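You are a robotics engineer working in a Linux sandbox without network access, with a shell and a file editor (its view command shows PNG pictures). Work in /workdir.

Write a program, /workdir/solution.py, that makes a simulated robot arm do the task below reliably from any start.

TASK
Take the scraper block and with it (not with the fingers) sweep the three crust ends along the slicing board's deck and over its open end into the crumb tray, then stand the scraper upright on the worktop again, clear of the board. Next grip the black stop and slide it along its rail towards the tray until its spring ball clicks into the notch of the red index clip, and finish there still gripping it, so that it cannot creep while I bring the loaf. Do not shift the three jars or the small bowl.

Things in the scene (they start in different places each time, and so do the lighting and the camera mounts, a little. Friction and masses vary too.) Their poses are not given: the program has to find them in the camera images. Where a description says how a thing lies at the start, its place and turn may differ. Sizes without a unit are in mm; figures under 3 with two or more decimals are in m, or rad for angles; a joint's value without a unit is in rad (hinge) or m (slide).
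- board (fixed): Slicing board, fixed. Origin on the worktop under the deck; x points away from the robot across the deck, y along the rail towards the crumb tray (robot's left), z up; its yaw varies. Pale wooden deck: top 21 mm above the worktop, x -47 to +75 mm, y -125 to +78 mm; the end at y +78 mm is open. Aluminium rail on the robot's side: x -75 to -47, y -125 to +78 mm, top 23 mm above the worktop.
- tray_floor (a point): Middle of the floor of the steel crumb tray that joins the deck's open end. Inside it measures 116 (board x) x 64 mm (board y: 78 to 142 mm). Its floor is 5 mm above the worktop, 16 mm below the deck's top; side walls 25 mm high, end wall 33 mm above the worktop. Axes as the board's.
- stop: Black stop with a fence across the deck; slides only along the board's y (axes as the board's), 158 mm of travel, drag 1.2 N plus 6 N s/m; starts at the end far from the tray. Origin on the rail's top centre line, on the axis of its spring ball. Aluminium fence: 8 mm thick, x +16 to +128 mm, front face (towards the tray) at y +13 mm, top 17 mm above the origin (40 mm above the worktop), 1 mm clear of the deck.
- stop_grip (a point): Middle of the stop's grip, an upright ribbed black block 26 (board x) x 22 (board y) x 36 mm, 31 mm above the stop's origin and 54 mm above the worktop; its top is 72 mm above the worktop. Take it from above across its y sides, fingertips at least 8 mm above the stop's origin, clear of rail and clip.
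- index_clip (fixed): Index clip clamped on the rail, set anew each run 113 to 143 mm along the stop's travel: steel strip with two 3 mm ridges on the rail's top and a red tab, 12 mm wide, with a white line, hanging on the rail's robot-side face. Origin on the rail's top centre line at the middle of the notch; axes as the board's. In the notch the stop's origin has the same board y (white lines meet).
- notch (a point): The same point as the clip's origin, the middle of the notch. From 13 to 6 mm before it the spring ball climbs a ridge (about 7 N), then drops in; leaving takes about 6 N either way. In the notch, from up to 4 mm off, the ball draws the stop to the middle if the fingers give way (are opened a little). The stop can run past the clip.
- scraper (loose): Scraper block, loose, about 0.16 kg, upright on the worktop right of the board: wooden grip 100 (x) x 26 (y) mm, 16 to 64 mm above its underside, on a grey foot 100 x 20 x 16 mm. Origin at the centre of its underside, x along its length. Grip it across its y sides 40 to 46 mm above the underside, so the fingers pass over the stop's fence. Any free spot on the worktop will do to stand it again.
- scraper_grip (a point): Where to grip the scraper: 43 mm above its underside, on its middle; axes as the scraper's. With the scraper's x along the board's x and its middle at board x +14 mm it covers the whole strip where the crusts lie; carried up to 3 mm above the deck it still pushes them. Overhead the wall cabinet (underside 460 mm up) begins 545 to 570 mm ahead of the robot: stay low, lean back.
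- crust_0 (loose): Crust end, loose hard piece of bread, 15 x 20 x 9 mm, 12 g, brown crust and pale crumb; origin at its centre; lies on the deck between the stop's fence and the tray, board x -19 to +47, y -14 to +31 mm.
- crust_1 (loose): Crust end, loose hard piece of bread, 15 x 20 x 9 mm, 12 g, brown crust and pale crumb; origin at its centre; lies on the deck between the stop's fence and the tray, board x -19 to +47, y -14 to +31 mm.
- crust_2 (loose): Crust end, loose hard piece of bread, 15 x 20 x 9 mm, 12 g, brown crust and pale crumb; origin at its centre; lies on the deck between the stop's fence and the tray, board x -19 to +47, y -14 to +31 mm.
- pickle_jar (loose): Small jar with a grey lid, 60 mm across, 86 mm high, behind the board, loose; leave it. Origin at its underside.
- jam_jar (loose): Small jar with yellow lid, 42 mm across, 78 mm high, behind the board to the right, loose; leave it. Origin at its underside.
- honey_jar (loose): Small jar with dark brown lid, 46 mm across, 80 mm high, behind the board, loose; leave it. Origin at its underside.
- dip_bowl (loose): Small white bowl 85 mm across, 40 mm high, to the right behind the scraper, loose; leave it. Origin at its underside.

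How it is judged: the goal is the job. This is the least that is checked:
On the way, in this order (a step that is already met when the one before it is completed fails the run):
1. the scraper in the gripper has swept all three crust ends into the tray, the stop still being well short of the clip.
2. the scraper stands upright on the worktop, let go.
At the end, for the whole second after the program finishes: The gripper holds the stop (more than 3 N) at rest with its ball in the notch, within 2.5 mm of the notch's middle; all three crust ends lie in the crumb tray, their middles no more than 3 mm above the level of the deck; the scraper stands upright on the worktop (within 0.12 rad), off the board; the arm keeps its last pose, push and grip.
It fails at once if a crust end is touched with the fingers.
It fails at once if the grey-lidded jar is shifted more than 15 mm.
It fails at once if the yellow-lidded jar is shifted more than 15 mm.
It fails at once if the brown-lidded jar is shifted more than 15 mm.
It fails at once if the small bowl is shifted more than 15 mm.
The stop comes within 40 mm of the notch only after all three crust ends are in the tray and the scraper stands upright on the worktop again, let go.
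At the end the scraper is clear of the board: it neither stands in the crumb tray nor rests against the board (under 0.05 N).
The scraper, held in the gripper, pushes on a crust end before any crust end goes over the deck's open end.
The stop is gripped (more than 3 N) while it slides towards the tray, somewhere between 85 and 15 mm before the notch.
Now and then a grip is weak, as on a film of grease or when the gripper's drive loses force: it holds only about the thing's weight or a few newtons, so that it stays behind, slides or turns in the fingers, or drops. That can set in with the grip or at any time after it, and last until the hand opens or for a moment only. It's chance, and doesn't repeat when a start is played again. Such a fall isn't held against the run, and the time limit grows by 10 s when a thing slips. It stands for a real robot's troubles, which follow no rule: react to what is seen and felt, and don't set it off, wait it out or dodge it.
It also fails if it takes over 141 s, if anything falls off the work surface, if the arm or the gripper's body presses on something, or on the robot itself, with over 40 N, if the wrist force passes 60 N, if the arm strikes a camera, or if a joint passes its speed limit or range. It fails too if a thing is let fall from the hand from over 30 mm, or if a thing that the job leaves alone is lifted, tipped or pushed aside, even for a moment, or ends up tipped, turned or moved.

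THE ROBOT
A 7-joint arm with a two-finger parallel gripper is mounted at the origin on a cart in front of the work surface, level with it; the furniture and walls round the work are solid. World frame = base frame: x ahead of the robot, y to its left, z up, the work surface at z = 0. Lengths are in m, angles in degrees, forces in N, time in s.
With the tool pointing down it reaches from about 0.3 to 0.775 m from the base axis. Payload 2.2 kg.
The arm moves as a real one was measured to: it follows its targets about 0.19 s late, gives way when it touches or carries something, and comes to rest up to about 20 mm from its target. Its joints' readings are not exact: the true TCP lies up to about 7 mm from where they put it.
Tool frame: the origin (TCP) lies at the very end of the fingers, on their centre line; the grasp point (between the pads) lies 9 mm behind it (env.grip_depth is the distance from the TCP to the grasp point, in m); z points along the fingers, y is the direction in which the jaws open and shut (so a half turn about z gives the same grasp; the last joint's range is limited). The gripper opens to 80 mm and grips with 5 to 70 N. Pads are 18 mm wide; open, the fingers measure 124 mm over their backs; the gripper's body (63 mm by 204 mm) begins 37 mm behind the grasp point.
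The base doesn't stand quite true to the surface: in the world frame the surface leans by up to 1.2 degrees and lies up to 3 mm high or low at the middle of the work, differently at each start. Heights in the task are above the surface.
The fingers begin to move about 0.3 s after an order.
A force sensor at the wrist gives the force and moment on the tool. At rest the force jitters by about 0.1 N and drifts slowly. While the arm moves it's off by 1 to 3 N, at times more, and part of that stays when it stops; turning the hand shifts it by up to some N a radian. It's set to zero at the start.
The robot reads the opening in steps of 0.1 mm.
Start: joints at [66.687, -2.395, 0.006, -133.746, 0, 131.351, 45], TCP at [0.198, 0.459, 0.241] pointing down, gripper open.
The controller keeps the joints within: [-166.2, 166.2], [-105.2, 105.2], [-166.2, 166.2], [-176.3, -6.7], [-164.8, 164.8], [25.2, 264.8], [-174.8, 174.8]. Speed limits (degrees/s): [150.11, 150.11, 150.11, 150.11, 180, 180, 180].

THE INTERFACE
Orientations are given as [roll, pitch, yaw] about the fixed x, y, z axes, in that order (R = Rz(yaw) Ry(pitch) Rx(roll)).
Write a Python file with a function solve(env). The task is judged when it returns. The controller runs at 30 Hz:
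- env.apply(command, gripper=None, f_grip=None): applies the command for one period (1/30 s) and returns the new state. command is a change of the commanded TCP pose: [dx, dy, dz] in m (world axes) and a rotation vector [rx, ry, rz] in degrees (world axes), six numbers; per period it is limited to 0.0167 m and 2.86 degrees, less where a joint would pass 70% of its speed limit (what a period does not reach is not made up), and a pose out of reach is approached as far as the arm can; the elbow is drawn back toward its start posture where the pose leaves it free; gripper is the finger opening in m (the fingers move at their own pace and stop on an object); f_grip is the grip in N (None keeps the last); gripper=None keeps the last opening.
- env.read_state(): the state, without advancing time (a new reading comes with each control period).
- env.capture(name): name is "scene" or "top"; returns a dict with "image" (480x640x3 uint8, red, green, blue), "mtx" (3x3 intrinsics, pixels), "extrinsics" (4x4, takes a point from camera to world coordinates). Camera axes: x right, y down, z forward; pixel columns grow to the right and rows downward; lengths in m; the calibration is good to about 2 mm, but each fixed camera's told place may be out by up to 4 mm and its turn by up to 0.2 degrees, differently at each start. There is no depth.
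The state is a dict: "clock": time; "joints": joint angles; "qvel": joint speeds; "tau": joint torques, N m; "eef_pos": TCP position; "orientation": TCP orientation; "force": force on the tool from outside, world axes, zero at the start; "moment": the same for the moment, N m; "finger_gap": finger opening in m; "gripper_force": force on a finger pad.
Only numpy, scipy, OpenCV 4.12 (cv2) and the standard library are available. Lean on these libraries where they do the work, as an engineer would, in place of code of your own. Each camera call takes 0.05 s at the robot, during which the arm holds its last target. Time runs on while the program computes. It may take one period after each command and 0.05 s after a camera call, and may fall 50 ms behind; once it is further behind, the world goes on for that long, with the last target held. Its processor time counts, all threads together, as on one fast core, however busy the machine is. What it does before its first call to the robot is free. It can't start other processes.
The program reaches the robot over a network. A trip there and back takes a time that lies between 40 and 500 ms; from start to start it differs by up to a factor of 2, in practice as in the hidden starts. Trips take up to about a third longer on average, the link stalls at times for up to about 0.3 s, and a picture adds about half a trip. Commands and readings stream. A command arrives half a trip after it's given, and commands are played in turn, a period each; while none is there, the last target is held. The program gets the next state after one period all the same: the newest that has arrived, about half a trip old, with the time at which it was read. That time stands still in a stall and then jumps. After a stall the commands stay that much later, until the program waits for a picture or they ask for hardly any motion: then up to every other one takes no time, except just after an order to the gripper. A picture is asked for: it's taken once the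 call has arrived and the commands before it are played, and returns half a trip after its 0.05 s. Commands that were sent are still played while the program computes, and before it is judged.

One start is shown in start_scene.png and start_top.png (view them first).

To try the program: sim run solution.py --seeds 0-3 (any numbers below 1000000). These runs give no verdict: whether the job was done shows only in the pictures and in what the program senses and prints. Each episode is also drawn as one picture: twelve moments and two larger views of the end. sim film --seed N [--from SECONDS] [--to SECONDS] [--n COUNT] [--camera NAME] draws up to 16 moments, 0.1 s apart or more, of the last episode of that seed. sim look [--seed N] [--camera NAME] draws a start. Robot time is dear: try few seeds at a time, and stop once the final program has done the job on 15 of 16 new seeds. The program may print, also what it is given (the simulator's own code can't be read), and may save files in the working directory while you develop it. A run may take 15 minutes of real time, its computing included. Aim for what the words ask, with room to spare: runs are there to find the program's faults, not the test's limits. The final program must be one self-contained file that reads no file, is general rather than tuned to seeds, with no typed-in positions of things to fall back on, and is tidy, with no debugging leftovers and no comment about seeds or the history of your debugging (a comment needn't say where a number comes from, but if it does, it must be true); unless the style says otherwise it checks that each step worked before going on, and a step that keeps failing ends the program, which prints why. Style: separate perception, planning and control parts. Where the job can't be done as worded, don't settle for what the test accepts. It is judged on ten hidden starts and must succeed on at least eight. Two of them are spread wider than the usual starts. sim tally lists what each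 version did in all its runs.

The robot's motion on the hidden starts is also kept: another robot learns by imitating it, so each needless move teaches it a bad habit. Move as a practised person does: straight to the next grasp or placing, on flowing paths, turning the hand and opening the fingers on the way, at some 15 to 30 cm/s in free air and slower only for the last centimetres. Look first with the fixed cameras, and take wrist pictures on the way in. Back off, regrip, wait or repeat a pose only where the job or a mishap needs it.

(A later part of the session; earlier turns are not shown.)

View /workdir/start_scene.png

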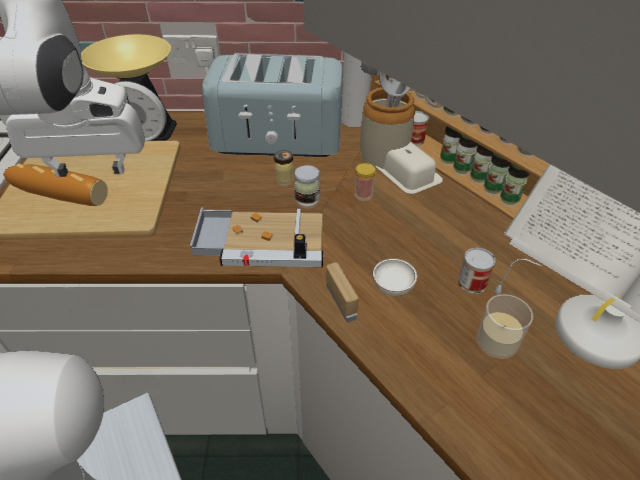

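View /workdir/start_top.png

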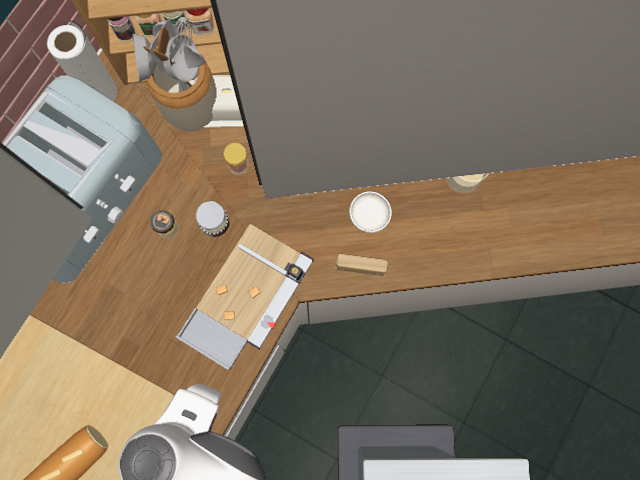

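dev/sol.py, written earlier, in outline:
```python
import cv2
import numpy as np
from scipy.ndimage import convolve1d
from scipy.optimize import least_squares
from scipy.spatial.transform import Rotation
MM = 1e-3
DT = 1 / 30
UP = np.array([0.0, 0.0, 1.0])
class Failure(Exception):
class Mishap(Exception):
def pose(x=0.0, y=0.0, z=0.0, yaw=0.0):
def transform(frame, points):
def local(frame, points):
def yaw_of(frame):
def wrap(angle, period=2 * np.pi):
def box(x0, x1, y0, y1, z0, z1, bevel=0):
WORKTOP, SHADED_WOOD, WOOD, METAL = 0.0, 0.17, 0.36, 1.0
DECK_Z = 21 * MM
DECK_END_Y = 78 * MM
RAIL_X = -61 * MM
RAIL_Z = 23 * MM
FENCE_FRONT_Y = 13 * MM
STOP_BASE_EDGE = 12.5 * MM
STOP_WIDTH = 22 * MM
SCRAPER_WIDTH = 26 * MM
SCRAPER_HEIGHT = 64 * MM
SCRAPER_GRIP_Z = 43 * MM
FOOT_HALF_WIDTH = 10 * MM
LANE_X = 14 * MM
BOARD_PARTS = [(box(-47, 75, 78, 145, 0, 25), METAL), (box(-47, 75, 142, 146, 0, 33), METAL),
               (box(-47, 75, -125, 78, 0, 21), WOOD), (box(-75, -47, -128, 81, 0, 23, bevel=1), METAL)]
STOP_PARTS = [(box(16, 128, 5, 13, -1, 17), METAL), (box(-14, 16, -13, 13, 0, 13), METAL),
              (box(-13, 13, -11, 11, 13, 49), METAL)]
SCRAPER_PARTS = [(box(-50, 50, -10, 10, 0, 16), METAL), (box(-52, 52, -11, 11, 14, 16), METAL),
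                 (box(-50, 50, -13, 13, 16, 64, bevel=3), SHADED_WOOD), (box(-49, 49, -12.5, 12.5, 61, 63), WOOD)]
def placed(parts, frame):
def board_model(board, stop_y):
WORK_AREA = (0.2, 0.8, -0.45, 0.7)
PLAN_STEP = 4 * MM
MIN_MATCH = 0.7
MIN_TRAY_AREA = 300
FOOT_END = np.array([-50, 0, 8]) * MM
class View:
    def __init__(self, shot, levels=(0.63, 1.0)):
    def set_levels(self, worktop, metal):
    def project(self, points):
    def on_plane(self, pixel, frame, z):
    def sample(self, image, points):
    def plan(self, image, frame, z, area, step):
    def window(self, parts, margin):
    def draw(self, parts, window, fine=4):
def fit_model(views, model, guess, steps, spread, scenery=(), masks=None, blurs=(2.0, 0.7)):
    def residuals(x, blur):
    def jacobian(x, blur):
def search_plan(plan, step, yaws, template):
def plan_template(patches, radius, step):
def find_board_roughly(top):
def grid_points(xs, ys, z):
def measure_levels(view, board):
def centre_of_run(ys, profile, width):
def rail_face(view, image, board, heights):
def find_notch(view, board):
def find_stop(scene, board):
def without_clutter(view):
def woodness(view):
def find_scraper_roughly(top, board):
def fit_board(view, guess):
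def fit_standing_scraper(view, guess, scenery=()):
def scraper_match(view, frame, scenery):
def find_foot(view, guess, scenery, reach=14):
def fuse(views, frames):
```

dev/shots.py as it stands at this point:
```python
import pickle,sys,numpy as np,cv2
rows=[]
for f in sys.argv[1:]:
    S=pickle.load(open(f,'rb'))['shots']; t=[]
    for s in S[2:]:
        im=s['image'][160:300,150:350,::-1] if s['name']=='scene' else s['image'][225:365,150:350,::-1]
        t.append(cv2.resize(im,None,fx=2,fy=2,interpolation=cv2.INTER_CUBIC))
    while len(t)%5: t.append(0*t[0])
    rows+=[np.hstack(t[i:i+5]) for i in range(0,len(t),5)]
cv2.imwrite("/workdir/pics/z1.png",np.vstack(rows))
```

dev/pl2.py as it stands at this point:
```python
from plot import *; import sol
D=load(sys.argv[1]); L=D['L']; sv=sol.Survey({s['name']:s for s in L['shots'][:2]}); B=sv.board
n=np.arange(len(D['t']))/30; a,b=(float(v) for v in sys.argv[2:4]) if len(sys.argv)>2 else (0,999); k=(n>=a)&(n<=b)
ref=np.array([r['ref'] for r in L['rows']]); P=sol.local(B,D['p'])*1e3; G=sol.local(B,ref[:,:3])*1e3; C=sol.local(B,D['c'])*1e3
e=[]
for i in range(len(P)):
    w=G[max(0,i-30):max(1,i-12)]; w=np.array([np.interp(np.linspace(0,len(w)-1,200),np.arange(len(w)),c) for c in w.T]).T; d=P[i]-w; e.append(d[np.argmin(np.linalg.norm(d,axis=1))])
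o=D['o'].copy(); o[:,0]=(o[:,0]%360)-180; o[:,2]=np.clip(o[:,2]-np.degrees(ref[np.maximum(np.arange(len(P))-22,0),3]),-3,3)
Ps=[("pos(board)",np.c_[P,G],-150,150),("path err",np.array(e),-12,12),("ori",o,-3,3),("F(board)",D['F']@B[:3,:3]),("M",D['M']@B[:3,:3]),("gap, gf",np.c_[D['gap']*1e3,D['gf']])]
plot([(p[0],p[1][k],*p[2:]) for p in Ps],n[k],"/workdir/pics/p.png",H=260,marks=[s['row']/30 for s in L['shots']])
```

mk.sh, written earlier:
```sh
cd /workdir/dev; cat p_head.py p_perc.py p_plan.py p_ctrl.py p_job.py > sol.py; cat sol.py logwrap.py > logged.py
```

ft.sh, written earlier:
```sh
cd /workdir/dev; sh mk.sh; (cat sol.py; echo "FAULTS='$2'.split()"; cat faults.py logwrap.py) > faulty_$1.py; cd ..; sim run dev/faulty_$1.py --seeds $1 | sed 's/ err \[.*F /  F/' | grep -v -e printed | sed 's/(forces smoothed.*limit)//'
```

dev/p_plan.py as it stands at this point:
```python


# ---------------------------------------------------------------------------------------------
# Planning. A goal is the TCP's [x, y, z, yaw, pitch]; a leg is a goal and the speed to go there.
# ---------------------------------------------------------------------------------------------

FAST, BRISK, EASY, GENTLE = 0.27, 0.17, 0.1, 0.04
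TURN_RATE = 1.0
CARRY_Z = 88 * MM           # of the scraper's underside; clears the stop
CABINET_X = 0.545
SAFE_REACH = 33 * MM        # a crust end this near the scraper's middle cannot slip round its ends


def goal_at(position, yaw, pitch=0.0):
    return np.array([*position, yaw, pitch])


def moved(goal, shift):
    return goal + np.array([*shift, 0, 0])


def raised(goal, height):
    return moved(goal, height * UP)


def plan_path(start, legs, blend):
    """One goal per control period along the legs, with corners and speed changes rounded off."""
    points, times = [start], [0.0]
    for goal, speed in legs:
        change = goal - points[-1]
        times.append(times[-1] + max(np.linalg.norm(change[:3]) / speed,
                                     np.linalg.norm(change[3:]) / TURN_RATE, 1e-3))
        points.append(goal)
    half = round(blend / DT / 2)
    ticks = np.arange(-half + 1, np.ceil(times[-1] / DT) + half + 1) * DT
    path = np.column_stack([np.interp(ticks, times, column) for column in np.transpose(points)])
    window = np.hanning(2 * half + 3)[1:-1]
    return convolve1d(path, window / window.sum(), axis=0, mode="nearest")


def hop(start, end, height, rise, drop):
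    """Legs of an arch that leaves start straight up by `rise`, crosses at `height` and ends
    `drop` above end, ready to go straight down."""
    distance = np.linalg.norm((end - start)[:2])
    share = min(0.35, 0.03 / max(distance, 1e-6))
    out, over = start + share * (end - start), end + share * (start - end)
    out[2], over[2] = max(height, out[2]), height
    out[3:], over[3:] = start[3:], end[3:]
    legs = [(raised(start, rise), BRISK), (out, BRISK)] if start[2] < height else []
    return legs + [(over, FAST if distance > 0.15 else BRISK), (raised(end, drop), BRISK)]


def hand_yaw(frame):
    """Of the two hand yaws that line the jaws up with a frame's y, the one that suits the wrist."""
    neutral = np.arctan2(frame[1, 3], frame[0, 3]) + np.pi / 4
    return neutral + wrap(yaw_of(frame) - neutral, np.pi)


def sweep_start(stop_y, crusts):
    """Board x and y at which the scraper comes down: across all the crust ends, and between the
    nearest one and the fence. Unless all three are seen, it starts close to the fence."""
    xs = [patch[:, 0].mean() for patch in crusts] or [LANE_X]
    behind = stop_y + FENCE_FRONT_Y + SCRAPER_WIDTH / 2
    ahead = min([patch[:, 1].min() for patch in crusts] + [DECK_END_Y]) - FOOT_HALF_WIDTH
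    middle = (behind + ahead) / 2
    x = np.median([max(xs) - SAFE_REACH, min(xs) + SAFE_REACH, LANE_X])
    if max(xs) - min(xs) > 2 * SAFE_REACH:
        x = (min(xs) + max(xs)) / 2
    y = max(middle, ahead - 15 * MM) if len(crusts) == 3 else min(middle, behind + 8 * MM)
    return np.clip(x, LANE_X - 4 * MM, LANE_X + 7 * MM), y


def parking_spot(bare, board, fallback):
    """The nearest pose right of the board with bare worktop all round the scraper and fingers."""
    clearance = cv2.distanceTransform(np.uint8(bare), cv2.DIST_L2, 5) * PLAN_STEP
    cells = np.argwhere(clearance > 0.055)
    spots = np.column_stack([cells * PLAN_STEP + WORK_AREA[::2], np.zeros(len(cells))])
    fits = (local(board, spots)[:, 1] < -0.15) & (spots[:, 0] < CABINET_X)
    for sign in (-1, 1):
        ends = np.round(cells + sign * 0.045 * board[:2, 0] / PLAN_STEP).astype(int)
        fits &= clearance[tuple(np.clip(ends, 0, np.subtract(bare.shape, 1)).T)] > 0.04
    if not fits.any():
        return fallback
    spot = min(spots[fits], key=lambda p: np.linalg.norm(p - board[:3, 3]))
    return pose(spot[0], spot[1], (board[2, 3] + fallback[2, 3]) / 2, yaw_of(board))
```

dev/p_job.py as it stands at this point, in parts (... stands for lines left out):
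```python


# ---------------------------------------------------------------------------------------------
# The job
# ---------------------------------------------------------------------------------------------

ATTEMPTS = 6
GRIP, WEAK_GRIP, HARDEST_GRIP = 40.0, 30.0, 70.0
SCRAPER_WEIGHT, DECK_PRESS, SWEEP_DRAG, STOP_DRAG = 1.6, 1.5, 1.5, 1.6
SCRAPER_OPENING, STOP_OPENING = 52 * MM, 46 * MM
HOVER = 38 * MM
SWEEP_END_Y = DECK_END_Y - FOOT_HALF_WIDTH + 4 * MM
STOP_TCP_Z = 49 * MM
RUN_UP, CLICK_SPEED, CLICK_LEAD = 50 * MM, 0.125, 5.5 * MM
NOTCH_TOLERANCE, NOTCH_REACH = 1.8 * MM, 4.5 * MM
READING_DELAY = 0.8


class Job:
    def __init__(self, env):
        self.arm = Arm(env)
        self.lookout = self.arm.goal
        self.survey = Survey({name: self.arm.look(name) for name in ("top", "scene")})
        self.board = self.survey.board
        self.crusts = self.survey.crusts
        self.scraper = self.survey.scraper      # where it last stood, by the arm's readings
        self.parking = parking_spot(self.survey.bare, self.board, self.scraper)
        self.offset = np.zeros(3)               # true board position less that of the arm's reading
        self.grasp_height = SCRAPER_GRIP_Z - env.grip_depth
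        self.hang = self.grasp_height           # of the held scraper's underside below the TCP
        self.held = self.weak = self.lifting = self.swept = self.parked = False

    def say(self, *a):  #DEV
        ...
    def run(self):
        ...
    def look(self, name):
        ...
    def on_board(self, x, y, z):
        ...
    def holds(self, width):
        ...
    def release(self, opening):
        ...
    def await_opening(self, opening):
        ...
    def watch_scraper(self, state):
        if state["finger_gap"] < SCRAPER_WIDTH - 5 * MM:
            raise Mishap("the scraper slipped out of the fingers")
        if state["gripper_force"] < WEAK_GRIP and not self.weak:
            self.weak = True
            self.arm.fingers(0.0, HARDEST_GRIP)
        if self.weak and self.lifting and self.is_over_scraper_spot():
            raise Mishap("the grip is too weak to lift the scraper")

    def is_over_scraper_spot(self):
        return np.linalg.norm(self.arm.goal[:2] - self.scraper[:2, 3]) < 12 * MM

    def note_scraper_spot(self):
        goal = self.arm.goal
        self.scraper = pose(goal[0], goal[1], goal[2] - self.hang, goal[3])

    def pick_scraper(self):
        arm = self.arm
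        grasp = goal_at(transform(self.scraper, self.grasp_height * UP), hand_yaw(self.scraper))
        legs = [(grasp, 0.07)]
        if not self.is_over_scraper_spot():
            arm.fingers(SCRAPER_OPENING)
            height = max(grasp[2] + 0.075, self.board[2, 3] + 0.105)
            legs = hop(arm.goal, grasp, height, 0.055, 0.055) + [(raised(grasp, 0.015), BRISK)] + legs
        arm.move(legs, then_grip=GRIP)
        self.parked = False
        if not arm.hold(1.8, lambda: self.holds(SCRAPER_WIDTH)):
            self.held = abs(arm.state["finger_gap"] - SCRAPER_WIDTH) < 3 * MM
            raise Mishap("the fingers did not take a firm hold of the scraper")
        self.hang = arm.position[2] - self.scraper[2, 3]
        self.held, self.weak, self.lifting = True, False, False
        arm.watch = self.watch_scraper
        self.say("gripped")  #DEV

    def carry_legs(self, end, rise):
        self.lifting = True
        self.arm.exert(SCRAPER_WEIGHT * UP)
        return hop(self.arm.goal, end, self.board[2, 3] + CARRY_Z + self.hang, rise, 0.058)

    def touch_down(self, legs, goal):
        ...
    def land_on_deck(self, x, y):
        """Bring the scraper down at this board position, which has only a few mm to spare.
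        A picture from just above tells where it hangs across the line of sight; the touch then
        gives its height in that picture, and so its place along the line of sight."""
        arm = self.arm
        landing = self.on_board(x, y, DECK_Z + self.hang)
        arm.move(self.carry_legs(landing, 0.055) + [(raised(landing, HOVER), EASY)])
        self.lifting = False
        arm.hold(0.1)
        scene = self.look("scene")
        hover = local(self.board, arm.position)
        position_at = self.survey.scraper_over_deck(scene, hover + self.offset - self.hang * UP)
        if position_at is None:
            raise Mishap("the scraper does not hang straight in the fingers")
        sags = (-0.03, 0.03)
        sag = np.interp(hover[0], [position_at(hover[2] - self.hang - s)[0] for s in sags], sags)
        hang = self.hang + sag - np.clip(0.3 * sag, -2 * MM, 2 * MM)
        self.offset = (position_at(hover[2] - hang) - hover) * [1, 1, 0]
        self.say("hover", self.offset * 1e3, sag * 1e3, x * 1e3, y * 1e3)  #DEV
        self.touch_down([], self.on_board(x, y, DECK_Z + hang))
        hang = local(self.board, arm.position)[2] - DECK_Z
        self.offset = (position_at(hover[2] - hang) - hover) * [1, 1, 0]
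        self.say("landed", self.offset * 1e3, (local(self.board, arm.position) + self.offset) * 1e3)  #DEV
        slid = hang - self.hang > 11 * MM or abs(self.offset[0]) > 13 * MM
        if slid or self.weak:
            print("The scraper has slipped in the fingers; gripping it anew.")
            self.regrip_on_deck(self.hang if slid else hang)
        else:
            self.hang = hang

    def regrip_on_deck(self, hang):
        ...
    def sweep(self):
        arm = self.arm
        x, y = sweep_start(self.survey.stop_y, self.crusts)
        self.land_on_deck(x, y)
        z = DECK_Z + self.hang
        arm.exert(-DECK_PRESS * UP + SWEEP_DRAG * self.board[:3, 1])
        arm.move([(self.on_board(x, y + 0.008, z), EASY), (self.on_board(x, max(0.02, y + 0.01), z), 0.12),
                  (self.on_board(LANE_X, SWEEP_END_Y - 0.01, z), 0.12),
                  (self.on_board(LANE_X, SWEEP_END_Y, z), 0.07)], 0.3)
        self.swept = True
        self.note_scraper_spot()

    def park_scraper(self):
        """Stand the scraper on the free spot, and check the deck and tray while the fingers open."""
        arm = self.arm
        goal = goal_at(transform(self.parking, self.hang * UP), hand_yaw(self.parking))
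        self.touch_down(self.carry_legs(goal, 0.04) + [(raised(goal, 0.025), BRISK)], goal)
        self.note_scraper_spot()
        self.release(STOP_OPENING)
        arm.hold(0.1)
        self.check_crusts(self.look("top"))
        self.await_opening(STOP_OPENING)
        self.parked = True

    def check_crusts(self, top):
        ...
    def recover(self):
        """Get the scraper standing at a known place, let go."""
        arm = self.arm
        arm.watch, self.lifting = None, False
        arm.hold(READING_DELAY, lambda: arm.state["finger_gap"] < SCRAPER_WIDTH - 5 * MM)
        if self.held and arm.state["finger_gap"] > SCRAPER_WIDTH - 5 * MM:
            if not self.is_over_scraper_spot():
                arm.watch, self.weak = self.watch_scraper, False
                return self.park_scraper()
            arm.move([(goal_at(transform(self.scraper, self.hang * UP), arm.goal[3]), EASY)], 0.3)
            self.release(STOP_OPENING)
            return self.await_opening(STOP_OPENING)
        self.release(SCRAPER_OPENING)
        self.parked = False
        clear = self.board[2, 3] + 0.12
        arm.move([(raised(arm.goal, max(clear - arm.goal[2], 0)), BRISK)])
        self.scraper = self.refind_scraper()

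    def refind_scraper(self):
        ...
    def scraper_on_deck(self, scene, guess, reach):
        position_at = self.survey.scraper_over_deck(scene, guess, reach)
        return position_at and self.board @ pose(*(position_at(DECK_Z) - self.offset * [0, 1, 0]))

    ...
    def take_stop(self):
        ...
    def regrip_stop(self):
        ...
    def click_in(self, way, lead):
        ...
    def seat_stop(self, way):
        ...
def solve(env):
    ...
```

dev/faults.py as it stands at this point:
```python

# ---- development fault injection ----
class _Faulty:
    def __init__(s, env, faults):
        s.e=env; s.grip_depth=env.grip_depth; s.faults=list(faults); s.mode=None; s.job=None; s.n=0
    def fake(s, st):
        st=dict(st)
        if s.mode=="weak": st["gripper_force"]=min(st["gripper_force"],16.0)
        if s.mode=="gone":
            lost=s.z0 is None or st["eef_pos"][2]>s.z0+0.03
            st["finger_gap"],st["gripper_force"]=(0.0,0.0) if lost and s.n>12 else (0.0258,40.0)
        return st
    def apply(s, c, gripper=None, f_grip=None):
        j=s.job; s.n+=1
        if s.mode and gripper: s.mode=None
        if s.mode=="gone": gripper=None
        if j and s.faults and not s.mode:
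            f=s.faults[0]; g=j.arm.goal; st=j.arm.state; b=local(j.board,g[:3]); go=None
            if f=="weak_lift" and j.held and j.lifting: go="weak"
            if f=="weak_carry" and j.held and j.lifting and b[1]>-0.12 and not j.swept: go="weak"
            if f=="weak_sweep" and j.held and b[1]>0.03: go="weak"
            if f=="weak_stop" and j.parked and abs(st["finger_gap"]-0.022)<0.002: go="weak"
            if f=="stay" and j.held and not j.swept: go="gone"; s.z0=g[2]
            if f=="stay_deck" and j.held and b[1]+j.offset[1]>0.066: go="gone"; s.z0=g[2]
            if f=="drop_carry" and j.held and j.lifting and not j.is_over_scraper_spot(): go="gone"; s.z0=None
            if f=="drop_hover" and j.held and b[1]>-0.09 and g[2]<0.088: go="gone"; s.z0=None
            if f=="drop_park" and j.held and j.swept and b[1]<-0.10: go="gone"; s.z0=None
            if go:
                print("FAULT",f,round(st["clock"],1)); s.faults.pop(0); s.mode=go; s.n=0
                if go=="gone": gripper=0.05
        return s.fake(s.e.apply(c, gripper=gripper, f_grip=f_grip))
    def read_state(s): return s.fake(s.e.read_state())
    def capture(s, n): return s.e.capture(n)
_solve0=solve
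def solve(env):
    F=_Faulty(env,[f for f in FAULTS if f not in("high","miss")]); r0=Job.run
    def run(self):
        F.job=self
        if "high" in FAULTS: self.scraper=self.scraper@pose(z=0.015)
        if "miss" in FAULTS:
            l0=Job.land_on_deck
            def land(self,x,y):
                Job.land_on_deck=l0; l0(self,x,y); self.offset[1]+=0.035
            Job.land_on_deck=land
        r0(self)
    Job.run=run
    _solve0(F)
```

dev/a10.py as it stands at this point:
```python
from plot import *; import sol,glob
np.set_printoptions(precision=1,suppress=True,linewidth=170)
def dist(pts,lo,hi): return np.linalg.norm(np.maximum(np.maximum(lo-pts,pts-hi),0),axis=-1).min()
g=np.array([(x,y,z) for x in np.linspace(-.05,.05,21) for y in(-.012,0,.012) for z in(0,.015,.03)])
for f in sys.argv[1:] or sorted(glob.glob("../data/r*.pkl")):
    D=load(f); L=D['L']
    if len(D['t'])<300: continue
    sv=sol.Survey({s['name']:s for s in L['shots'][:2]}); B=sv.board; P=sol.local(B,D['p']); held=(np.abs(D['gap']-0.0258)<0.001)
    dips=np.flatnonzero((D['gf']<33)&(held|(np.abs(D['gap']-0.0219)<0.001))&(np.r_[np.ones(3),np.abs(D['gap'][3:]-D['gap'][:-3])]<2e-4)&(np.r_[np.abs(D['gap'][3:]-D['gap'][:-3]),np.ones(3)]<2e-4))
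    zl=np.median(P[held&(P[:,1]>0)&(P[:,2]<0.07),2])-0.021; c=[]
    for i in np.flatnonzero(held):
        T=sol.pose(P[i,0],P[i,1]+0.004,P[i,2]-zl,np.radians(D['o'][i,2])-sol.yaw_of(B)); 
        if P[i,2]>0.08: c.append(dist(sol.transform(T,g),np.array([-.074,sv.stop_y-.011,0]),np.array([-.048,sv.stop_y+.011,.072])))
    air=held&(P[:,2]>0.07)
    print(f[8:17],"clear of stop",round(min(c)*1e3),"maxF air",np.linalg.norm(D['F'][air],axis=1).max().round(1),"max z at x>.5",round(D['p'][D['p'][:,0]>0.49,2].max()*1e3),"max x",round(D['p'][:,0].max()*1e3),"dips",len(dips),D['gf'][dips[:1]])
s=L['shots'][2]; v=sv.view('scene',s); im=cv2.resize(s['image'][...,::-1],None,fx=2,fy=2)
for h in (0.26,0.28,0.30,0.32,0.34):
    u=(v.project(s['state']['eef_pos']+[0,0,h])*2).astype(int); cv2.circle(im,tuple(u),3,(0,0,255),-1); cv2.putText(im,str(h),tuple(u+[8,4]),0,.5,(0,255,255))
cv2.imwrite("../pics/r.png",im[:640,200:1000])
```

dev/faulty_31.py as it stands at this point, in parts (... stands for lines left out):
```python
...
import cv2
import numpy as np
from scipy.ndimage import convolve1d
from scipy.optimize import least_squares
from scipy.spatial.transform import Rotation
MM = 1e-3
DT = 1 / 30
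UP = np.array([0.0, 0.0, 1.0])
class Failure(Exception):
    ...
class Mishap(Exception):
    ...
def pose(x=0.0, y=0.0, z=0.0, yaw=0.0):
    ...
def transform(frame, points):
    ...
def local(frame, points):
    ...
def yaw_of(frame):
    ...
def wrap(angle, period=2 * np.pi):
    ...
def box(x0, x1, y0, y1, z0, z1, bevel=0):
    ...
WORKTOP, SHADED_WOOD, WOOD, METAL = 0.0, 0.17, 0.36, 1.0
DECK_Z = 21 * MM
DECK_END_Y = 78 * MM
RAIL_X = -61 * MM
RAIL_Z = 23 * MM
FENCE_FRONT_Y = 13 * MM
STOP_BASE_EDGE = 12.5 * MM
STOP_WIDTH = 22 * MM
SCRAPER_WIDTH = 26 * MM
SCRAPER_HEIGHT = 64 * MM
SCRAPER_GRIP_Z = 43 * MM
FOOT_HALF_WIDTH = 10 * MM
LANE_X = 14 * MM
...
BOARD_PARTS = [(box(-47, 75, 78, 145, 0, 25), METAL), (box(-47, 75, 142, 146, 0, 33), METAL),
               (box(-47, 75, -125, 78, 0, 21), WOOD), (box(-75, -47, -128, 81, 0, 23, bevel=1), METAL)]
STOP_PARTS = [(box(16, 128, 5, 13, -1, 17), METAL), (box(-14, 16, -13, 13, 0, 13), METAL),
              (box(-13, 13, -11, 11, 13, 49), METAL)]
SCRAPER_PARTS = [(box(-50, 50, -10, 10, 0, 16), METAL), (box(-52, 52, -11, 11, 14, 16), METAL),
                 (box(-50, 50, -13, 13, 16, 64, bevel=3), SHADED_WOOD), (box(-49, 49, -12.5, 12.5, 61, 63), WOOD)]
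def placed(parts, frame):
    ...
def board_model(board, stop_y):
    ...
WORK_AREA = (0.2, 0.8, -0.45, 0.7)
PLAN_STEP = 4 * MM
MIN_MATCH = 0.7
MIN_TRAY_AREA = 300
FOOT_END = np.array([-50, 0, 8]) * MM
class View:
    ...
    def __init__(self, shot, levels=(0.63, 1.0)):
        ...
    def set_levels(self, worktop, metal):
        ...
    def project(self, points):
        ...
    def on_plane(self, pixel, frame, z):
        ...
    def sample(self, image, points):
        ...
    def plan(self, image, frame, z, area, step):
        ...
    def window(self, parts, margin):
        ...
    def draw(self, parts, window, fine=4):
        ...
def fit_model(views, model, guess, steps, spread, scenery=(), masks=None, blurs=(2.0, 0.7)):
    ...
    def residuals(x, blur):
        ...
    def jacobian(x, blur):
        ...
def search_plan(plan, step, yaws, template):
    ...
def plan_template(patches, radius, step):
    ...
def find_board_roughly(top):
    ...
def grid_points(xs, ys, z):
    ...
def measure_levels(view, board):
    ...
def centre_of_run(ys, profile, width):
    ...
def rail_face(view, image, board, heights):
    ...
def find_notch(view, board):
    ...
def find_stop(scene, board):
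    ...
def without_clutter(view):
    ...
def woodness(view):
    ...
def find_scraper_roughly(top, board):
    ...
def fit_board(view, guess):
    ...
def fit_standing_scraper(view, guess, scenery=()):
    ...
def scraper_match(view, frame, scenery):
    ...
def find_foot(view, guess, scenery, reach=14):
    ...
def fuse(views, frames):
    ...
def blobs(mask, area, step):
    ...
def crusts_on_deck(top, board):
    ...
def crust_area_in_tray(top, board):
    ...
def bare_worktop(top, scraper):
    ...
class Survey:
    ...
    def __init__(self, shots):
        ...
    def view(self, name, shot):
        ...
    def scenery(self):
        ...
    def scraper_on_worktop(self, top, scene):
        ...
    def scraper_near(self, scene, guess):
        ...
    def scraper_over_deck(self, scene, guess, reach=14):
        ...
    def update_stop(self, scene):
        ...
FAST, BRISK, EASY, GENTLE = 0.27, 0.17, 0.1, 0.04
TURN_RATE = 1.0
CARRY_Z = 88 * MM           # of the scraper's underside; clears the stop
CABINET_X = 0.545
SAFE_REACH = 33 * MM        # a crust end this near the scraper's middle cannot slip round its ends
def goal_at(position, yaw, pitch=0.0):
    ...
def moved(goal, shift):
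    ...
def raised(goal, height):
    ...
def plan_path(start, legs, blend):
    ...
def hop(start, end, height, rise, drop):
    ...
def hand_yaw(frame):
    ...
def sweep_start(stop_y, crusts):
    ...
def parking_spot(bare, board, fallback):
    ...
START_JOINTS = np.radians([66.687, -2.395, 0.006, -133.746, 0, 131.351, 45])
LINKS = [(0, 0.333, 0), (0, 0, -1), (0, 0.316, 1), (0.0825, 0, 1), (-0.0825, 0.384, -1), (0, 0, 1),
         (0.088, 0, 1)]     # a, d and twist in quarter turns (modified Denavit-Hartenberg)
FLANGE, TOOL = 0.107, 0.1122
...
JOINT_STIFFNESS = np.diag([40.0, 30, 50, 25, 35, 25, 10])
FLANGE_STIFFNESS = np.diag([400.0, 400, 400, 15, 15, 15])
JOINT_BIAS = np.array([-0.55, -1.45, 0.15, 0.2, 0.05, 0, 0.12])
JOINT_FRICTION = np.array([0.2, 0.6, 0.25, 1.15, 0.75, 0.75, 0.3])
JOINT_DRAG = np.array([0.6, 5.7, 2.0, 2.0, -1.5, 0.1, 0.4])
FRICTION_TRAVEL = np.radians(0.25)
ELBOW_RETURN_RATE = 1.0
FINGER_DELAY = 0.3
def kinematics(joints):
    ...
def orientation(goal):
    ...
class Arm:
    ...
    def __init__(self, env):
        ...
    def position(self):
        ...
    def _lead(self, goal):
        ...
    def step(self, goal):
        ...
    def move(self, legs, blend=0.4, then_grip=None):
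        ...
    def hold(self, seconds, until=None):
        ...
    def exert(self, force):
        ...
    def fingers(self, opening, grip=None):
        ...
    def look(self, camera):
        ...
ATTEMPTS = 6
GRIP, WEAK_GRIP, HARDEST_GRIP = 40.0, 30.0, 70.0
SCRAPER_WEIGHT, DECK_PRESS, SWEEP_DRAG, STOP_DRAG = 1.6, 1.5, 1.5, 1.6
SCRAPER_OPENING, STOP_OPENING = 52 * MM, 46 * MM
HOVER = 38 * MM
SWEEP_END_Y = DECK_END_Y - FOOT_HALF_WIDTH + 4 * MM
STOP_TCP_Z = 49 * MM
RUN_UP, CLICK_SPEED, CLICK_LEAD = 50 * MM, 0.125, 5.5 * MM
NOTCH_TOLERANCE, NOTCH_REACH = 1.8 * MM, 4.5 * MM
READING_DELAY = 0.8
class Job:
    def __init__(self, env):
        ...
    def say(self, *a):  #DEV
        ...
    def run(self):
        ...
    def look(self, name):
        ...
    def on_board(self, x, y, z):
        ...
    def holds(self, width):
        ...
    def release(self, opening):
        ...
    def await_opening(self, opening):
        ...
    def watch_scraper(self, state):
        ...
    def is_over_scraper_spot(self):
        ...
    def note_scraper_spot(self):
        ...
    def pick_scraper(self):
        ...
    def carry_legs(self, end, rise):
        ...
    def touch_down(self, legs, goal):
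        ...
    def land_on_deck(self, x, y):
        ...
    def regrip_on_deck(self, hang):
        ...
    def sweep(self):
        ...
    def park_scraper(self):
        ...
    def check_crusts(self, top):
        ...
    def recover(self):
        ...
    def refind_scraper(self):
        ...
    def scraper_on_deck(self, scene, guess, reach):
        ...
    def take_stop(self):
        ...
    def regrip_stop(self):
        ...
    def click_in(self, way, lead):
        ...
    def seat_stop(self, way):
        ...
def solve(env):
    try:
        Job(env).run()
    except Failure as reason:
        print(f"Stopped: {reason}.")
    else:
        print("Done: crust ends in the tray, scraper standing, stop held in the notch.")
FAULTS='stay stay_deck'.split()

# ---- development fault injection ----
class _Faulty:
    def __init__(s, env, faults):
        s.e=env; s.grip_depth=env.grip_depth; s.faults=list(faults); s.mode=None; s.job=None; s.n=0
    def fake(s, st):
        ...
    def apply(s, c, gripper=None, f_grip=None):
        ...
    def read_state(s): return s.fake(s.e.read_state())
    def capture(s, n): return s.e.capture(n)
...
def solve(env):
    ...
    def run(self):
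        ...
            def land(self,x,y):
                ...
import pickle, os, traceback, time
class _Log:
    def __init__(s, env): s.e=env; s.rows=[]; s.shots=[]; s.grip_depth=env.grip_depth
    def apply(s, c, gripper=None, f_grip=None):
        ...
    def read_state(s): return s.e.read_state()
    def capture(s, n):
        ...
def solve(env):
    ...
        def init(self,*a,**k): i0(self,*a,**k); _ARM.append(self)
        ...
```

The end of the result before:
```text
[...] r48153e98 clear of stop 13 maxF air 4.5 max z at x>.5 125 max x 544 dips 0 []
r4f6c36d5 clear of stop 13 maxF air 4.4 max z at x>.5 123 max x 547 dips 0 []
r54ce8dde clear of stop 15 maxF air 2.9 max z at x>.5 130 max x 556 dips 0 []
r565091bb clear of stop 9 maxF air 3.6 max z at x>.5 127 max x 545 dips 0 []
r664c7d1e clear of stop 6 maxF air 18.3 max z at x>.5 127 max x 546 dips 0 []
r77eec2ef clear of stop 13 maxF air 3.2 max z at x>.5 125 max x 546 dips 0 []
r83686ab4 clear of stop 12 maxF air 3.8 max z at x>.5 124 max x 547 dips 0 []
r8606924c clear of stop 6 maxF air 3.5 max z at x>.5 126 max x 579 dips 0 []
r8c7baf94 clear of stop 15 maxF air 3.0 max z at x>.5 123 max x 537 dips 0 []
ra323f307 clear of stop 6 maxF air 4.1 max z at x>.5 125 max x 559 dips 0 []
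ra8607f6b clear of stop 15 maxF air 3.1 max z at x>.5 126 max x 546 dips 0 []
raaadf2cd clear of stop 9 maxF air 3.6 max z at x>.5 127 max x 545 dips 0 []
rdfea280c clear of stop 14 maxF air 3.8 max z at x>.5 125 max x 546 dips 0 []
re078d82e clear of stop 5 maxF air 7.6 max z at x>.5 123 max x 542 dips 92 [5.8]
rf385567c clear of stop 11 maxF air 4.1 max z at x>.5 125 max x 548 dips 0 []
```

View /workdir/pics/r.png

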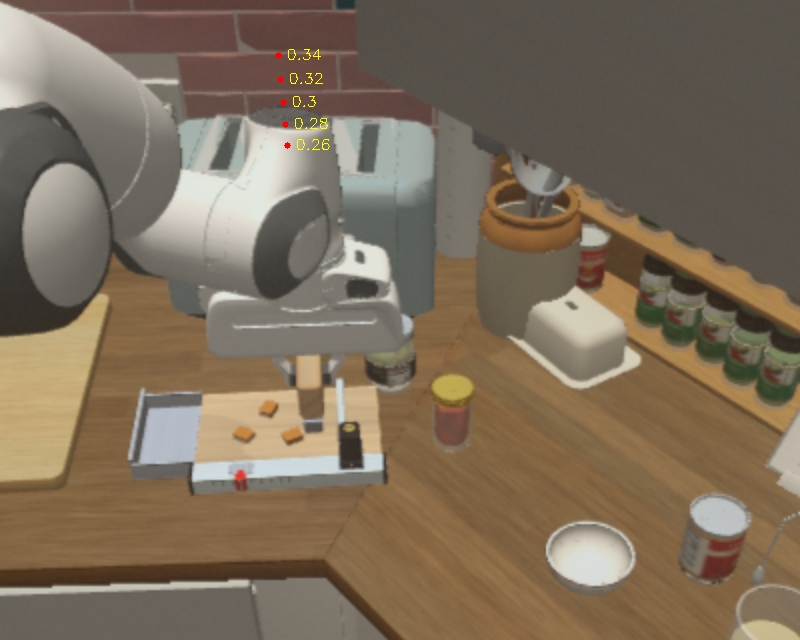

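```bash
cd /workdir/dev; python3 - <<'E'
s=open('p_plan.py').read()
s=s.replace("CARRY_Z = 88 * MM           # of the scraper's underside; clears the stop","CARRY_Z = 95 * MM           # of the scraper's underside: over the stop, the wrist under the cabinet")
s=s.replace("behind + 8 * MM","behind + 12 * MM")
s=s.replace('''def parking_spot(''','''def scraper_opening(bare, scraper):
    """How wide to open for the scraper, leaving room for whatever stands behind it."""
    outward = np.sign(scraper[:2, 1] @ scraper[:2, 3])
    for reach in np.arange(0.02, 0.06, 2 * MM):
        points = transform(scraper, grid_points((-0.015, 0, 0.015), [outward * reach], 0))
        cells = np.round((points[:, :2] - WORK_AREA[::2]) / PLAN_STEP).astype(int)
        if not bare[tuple(cells.T)].all():
            break
    return np.clip(2 * (reach - FINGER_ROOM), 42 * MM, 52 * MM)


def parking_spot(''')
s=s.replace("CABINET_X = 0.545\n","CABINET_X = 0.545\nFINGER_ROOM = 28 * MM       # a fingertip, a rim's overhang as seen from above, and a margin\n")
open('p_plan.py','w').write(s)

s=open('p_job.py').read()
s=s.replace("GRIP, WEAK_GRIP, HARDEST_GRIP = 40.0, 30.0, 70.0","GRIP, WEAK_GRIP = 40.0, 30.0")
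s=s.replace("SCRAPER_OPENING, STOP_OPENING = 52 * MM, 46 * MM","OPENING = 46 * MM")
s=s.replace("arm.fingers(SCRAPER_OPENING)","arm.fingers(scraper_opening(self.survey.bare, self.scraper) if self.scraper[2, 3] < DECK_Z / 2 else OPENING)").replace("SCRAPER_OPENING","OPENING").replace("STOP_OPENING","OPENING")
s=s.replace("HOVER = 38 * MM","HOVER, HOVER_PAST_STOP = 42 * MM, 42 * MM")
s=s.replace("SWEEP_END_Y = DECK_END_Y - FOOT_HALF_WIDTH + 4 * MM","SWEEP_END_Y = DECK_END_Y - FOOT_HALF_WIDTH + 3 * MM\nDRAW_BACK = 10 * MM")
s=s.replace('''        if state["gripper_force"] < WEAK_GRIP and not self.weak:
            self.weak = True
            self.arm.fingers(0.0, HARDEST_GRIP)
''','''        self.weak = self.weak or state["gripper_force"] < WEAK_GRIP
''')
s=s.replace('''    def note_scraper_spot(self):
        goal = self.arm.goal
''','''    def note_scraper_spot(self, goal):
''')
s=s.replace('''        self.lifting = True
        self.arm.exert(SCRAPER_WEIGHT * UP)
        return hop(self.arm.goal, end, self.board[2, 3] + CARRY_Z + self.hang, rise, 0.058)
''','''        """Legs that lift the scraper off its spot and bring it over the end."""
        self.lifting = True
        self.arm.exert(SCRAPER_WEIGHT * UP)
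        start = self.spot_goal()
        height = self.board[2, 3] + CARRY_Z + min(self.hang, self.grasp_height + 5 * MM)
        return [(start, EASY)] + hop(start, end, height, rise, 0.066)
''')
s=s.replace('''    def pick_scraper(self):''','''    def spot_goal(self):
        return goal_at(transform(self.scraper, self.hang * UP), self.arm.goal[3])

    def pick_scraper(self):''')
s=s.replace('''        landing = self.on_board(x, y, DECK_Z + self.hang)
        arm.move(self.carry_legs(landing, 0.055) + [(raised(landing, HOVER), EASY)])''','''        in_sight = self.on_board(x, max(y, self.survey.stop_y + HOVER_PAST_STOP), DECK_Z + self.hang)
        arm.move(self.carry_legs(in_sight, 0.055) + [(raised(in_sight, HOVER), EASY)])''')
s=s.replace('''        if position_at is None:
            raise Mishap''','''        if position_at is None:
            self.offset = np.zeros(3)
            raise Mishap''')
s=s.replace('''        self.touch_down([], self.on_board(x, y, DECK_Z + hang))''','''        landing = self.on_board(x, y, DECK_Z + hang)
        self.touch_down([(raised(landing, min(0.025, hover[2] - hang - DECK_Z)), EASY)], landing)''')
s=s.replace('''        self.swept = True
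        self.note_scraper_spot()''','''        self.swept = True
        # At the deck's very end it could topple into the tray, so the lift draws it back a little.
        self.note_scraper_spot(moved(arm.goal, -DRAW_BACK * self.board[:3, 1]))''')
s=s.replace("        self.note_scraper_spot()\n","        self.note_scraper_spot(arm.goal)\n")
s=s.replace('''        arm.hold(READING_DELAY, lambda: arm.state["finger_gap"] < SCRAPER_WIDTH - 5 * MM)
''','''        if self.held and arm.goal[2] > self.spot_goal()[2] + 15 * MM:
            arm.hold(READING_DELAY, lambda: arm.state["finger_gap"] < SCRAPER_WIDTH - 5 * MM)
''')
s=s.replace("arm.move([(goal_at(transform(self.scraper, self.hang * UP), arm.goal[3]), EASY)], 0.3)","arm.move([(self.spot_goal(), EASY)], 0.3)")
s=s.replace('''        self.parked = False
        clear =''','''        clear =''').replace('''        self.scraper = self.refind_scraper()
''','''        found = self.refind_scraper()
        self.parked = self.parked and np.linalg.norm((found - self.scraper)[:3, 3]) < 15 * MM
        self.scraper = found
''')
s=s.replace('''        return position_at and self.board @ pose(*(position_at(DECK_Z) - self.offset * [0, 1, 0]))
''','''        if position_at is None:
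            return None
        x, y, z = position_at(DECK_Z)
        if abs(x - LANE_X) > 0.025 or not self.survey.stop_y < y < DECK_END_Y:
            return None
        return self.board @ pose(x, y - self.offset[1], z)
''')
open('p_job.py','w').write(s)
s=open('faults.py').read()
s=s.replace("gripper=0.05","gripper=0.0275").replace('''if f=="stay_deck" and j.held and b[1]+j.offset[1]>0.066''','''if f=="stay_deck" and j.held and j.swept''').replace("self.offset[1]+=0.035","self.offset[1]+=0.012; self.offset[0]-=0.0")
s=s.replace('''        if "miss" in FAULTS:
            l0=Job.land_on_deck
            def land(self,x,y):
                Job.land_on_deck=l0; l0(self,x,y); self.offset[1]+=0.012; self.offset[0]-=0.0
            Job.land_on_deck=land
''','''        if "miss" in FAULTS:
            global SWEEP_END_Y
            keep=SWEEP_END_Y; SWEEP_END_Y=0.045; p0=Job.park_scraper
            def park(self):
                global SWEEP_END_Y
                SWEEP_END_Y=keep; p0(self)
            Job.park_scraper=park
''')
open('faults.py','w').write(s)
E
sh mk.sh; cat > t12.py <<'E'
import sol; from sol import *; import pickle,sys,glob
for f in sorted(glob.glob("../data/r*")):
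    S=pickle.load(open(f,'rb'))['shots']; sv=Survey({s['name']:s for s in S[:2]}); sol.FINGER_ROOM=0.028
    p=parking_spot(sv.bare,sv.board,sv.scraper); x,y=sweep_start(sv.stop_y,sv.crusts)
    print(f[8:17],round(scraper_opening(sv.bare,sv.scraper)*1e3),p is sv.scraper,np.round(local(sv.board,p[:3,3])[:2]*1e3),"lane",round(x*1e3),"margin",round((y-sv.stop_y-0.026)*1e3,1),"crust x",[round(c[:,0].mean()*1e3) for c in sv.crusts])
E
python3 t12.py; sh ft.sh 31 "stay stay_deck"; sh ft.sh 33 "miss weak_sweep"
```

```text
r0b9ebf45 52 False [-118. -173.] lane 14 margin 11.5 crust x [-19, 7, 36]
r1e0cd379 52 False [-223. -151.] lane 14 margin 9.2 crust x [-11, 15, 44]
r23e5092b 52 False [-111. -172.] lane 14 margin 6.7 crust x [-19, -14, 47]
r2527bd74 52 False [-154. -151.] lane 14 margin 3.7 crust x [-12, 29, 37]
r2994abfa 52 False [-127. -173.] lane 10 margin 21.2 crust x [-25, 20, 38]
r2e3ef651 52 False [-125. -167.] lane 14 margin 15.1 crust x [-14, -4, 47]
r31d5b37b 52 False [-136. -166.] lane 14 margin 8.3 crust x [-21, 30, 50]
r32b0c0e9 52 False [-132. -167.] lane 14 margin 5.5 crust x [-11, 24, 47]
r3320c756 52 True [-177. -100.] lane 17 margin 9.3 crust x [-9, -3, 50]
r3952cbbe 52 False [-118. -175.] lane 11 margin 7.7 crust x [-22, -11, 25]
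r428826d0 48 False [-136. -172.] lane 10 margin 3.2 crust x [-24, 22, 37]
r48153e98 52 False [-141. -161.] lane 10 margin 6.0 crust x [-33, 33, 38]
r4f6c36d5 48 False [-149. -154.] lane 19 margin 4.0 crust x [1, 44, 52]
r54ce8dde 52 False [-115. -171.] lane 14 margin 16.3 crust x [-19, -1, 36]
r565091bb 52 False [-133. -166.] lane 14 margin 5.4 crust x [-12, 15, 38]
r664c7d1e 52 False [-107. -176.] lane 10 margin 4.4 crust x [-29, 13, 44]
r77eec2ef 52 False [ -99. -175.] lane 10 margin 5.1 crust x [-32, 28, 42]
r83686ab4 52 False [-156. -152.] lane 10 margin 5.1 crust x [-35, 22, 49]
r8606924c 52 False [-150. -154.] lane 17 margin 4.9 crust x [-14, 3, 50]
r8c7baf94 52 False [-102. -172.] lane 14 margin 11.8 crust x [2, 7, 46]
ra323f307 52 False [-133. -172.] lane 18 margin 5.9 crust x [5, 9, 51]
ra8607f6b 52 False [-132. -170.] lane 14 margin 9.4 crust x [-12, 22, 45]
raaadf2cd 52 False [-120. -174.] lane 17 margin 32.7 crust x [-14, 16, 50]
rdfea280c 52 False [-106. -176.] lane 14 margin 10.1 crust x [-5, 1, 47]
re078d82e 52 False [ -99. -175.] lane 10 margin 10.4 crust x [-34, 18, 44]
rf385567c 52 False [-170. -150.] lane 14 margin 8.0 crust x [-17, -9, 33]
seed 31: ran (22.04 s, 0.27 s of it while the program computed)
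  peaks : {'wrist_N': 7.19, 'joint_speed': 0.37}
    4.6 gripped  F[-0.1  0.1 -0.7]
    FAULT stay 4.6
    Mishap: the scraper slipped out of the fingers.
    9.1 gripped  F[-0.4 -0.  -0.7]
    12.3 hover [-0.8  2.3 -0. ] 2.2 14.0 -65.7  F[ 0.4 -0.3 -1.5]
    13.6 touch 2.5 -1.5  F[ 0.1 -0.4  1.6]
    13.6 landed [ 2.2  2.6 -0. ] [ 16.6 -66.6  58.8]  F[ 0.1 -0.4  1.6]
    FAULT stay_deck 15.1
    Mishap: the scraper slipped out of the fingers.
    Stopped: the scraper is not standing upright on the worktop or the deck.
    LOG /workdir/data/r2527bd74.pkl
seed 31 drawn, picture: /workdir/pics/film_39_31.png
1 run
seed 33: ran (36.63 s, 0.23 s of it while the program computed)
  peaks : {'wrist_N': 12.54, 'joint_speed': 0.29}
    5.3 gripped  F[-0.9  0.3  3. ]
    8.7 hover [-0.1  3.3 -0. ] 0.2 15.9 -56.4  F[ 0.  -0.4 -2. ]
    10.2 touch -1.6 -2.1  F[-0.6 -0.5  1. ]
    10.2 landed [-1.7  2.9 -0. ] [ 13.9 -57.4  52.4]  F[-0.6 -0.5  1. ]
    FAULT weak_sweep 11.1
    Mishap: the grip is too weak to lift the scraper.
    14.1 gripped  F[ 0.   0.1 -0.6]
    17.1 touch -0.7 -2.1  F[-1.6 -0.3  3.6]
    17.9 crusts 2 0  F[0.2 0.4 0.2]
    A crust end is still on the deck; sweeping again.
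    19.3 gripped  F[ 0.3  0.1 -0.5]
    22.1 hover [-0.2  3.7 -0. ] 0.5 14.0 -50.8  F[ 0.2 -0.4 -1.8]
    23.6 touch -1.0 -2.1  F[-0.6 -0.3  1.2]
    23.6 landed [-1.2  3.4 -0. ] [ 13.5 -49.6  52.4]  F[-0.6 -0.3  1.2]
    28.1 touch -0.1 -1.7  F[-1.5 -0.4  1.9]
    29.0 crusts 0 1158  F[-0.6 -0.3 -0.7]
    32.0 stop 112.7 True 94.6  F[ 0.2  0.7 -2.3]
    35.1 way 0.7  F[-1.   0.3  0.7]
    Done: crust ends in the tray, scraper standing, stop held in the notch.
    LOG /workdir/data/rad2a7483.pkl
seed 33 drawn, picture: /workdir/pics/film_40_33.png
1 run
```

```bash
cd /workdir/dev; python3 shots.py ../data/r2527bd74.pkl; python3 pl2.py ../data/r2527bd74.pkl 9.5 15; cd ..; sim film --seed 31 --from 14.8 --to 17 --n 12 --camera scene
```

View /workdir/pics/z1.png

View /workdir/pics/p.png

```text
picture: /workdir/pics/part_1_31.png
```

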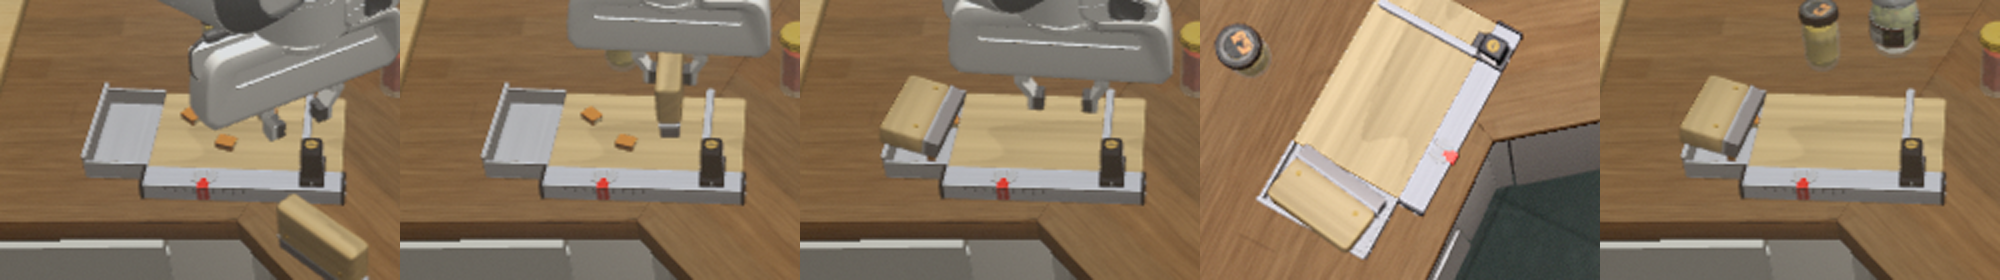

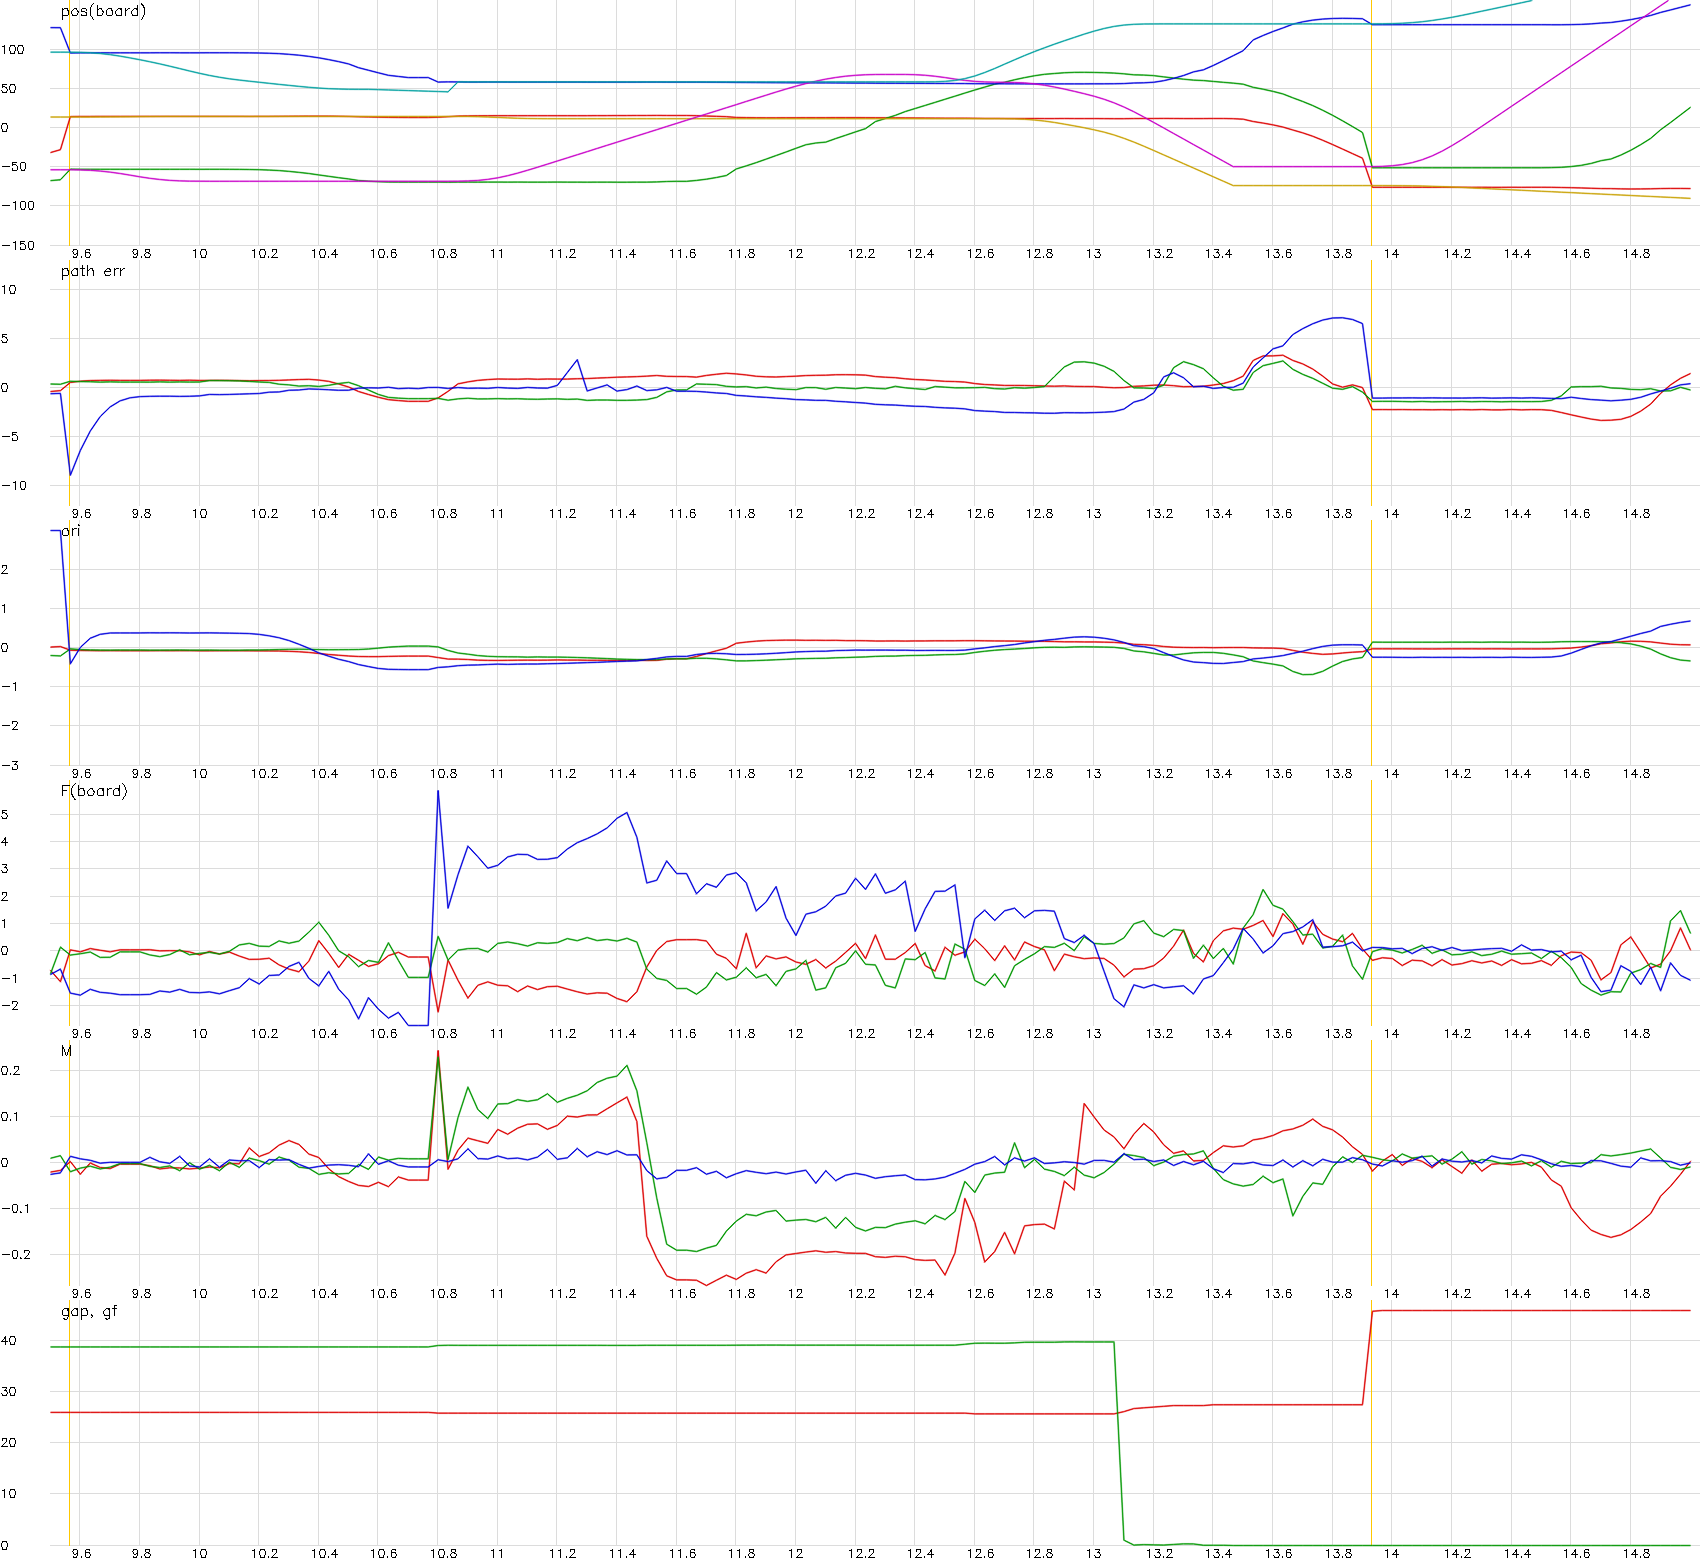

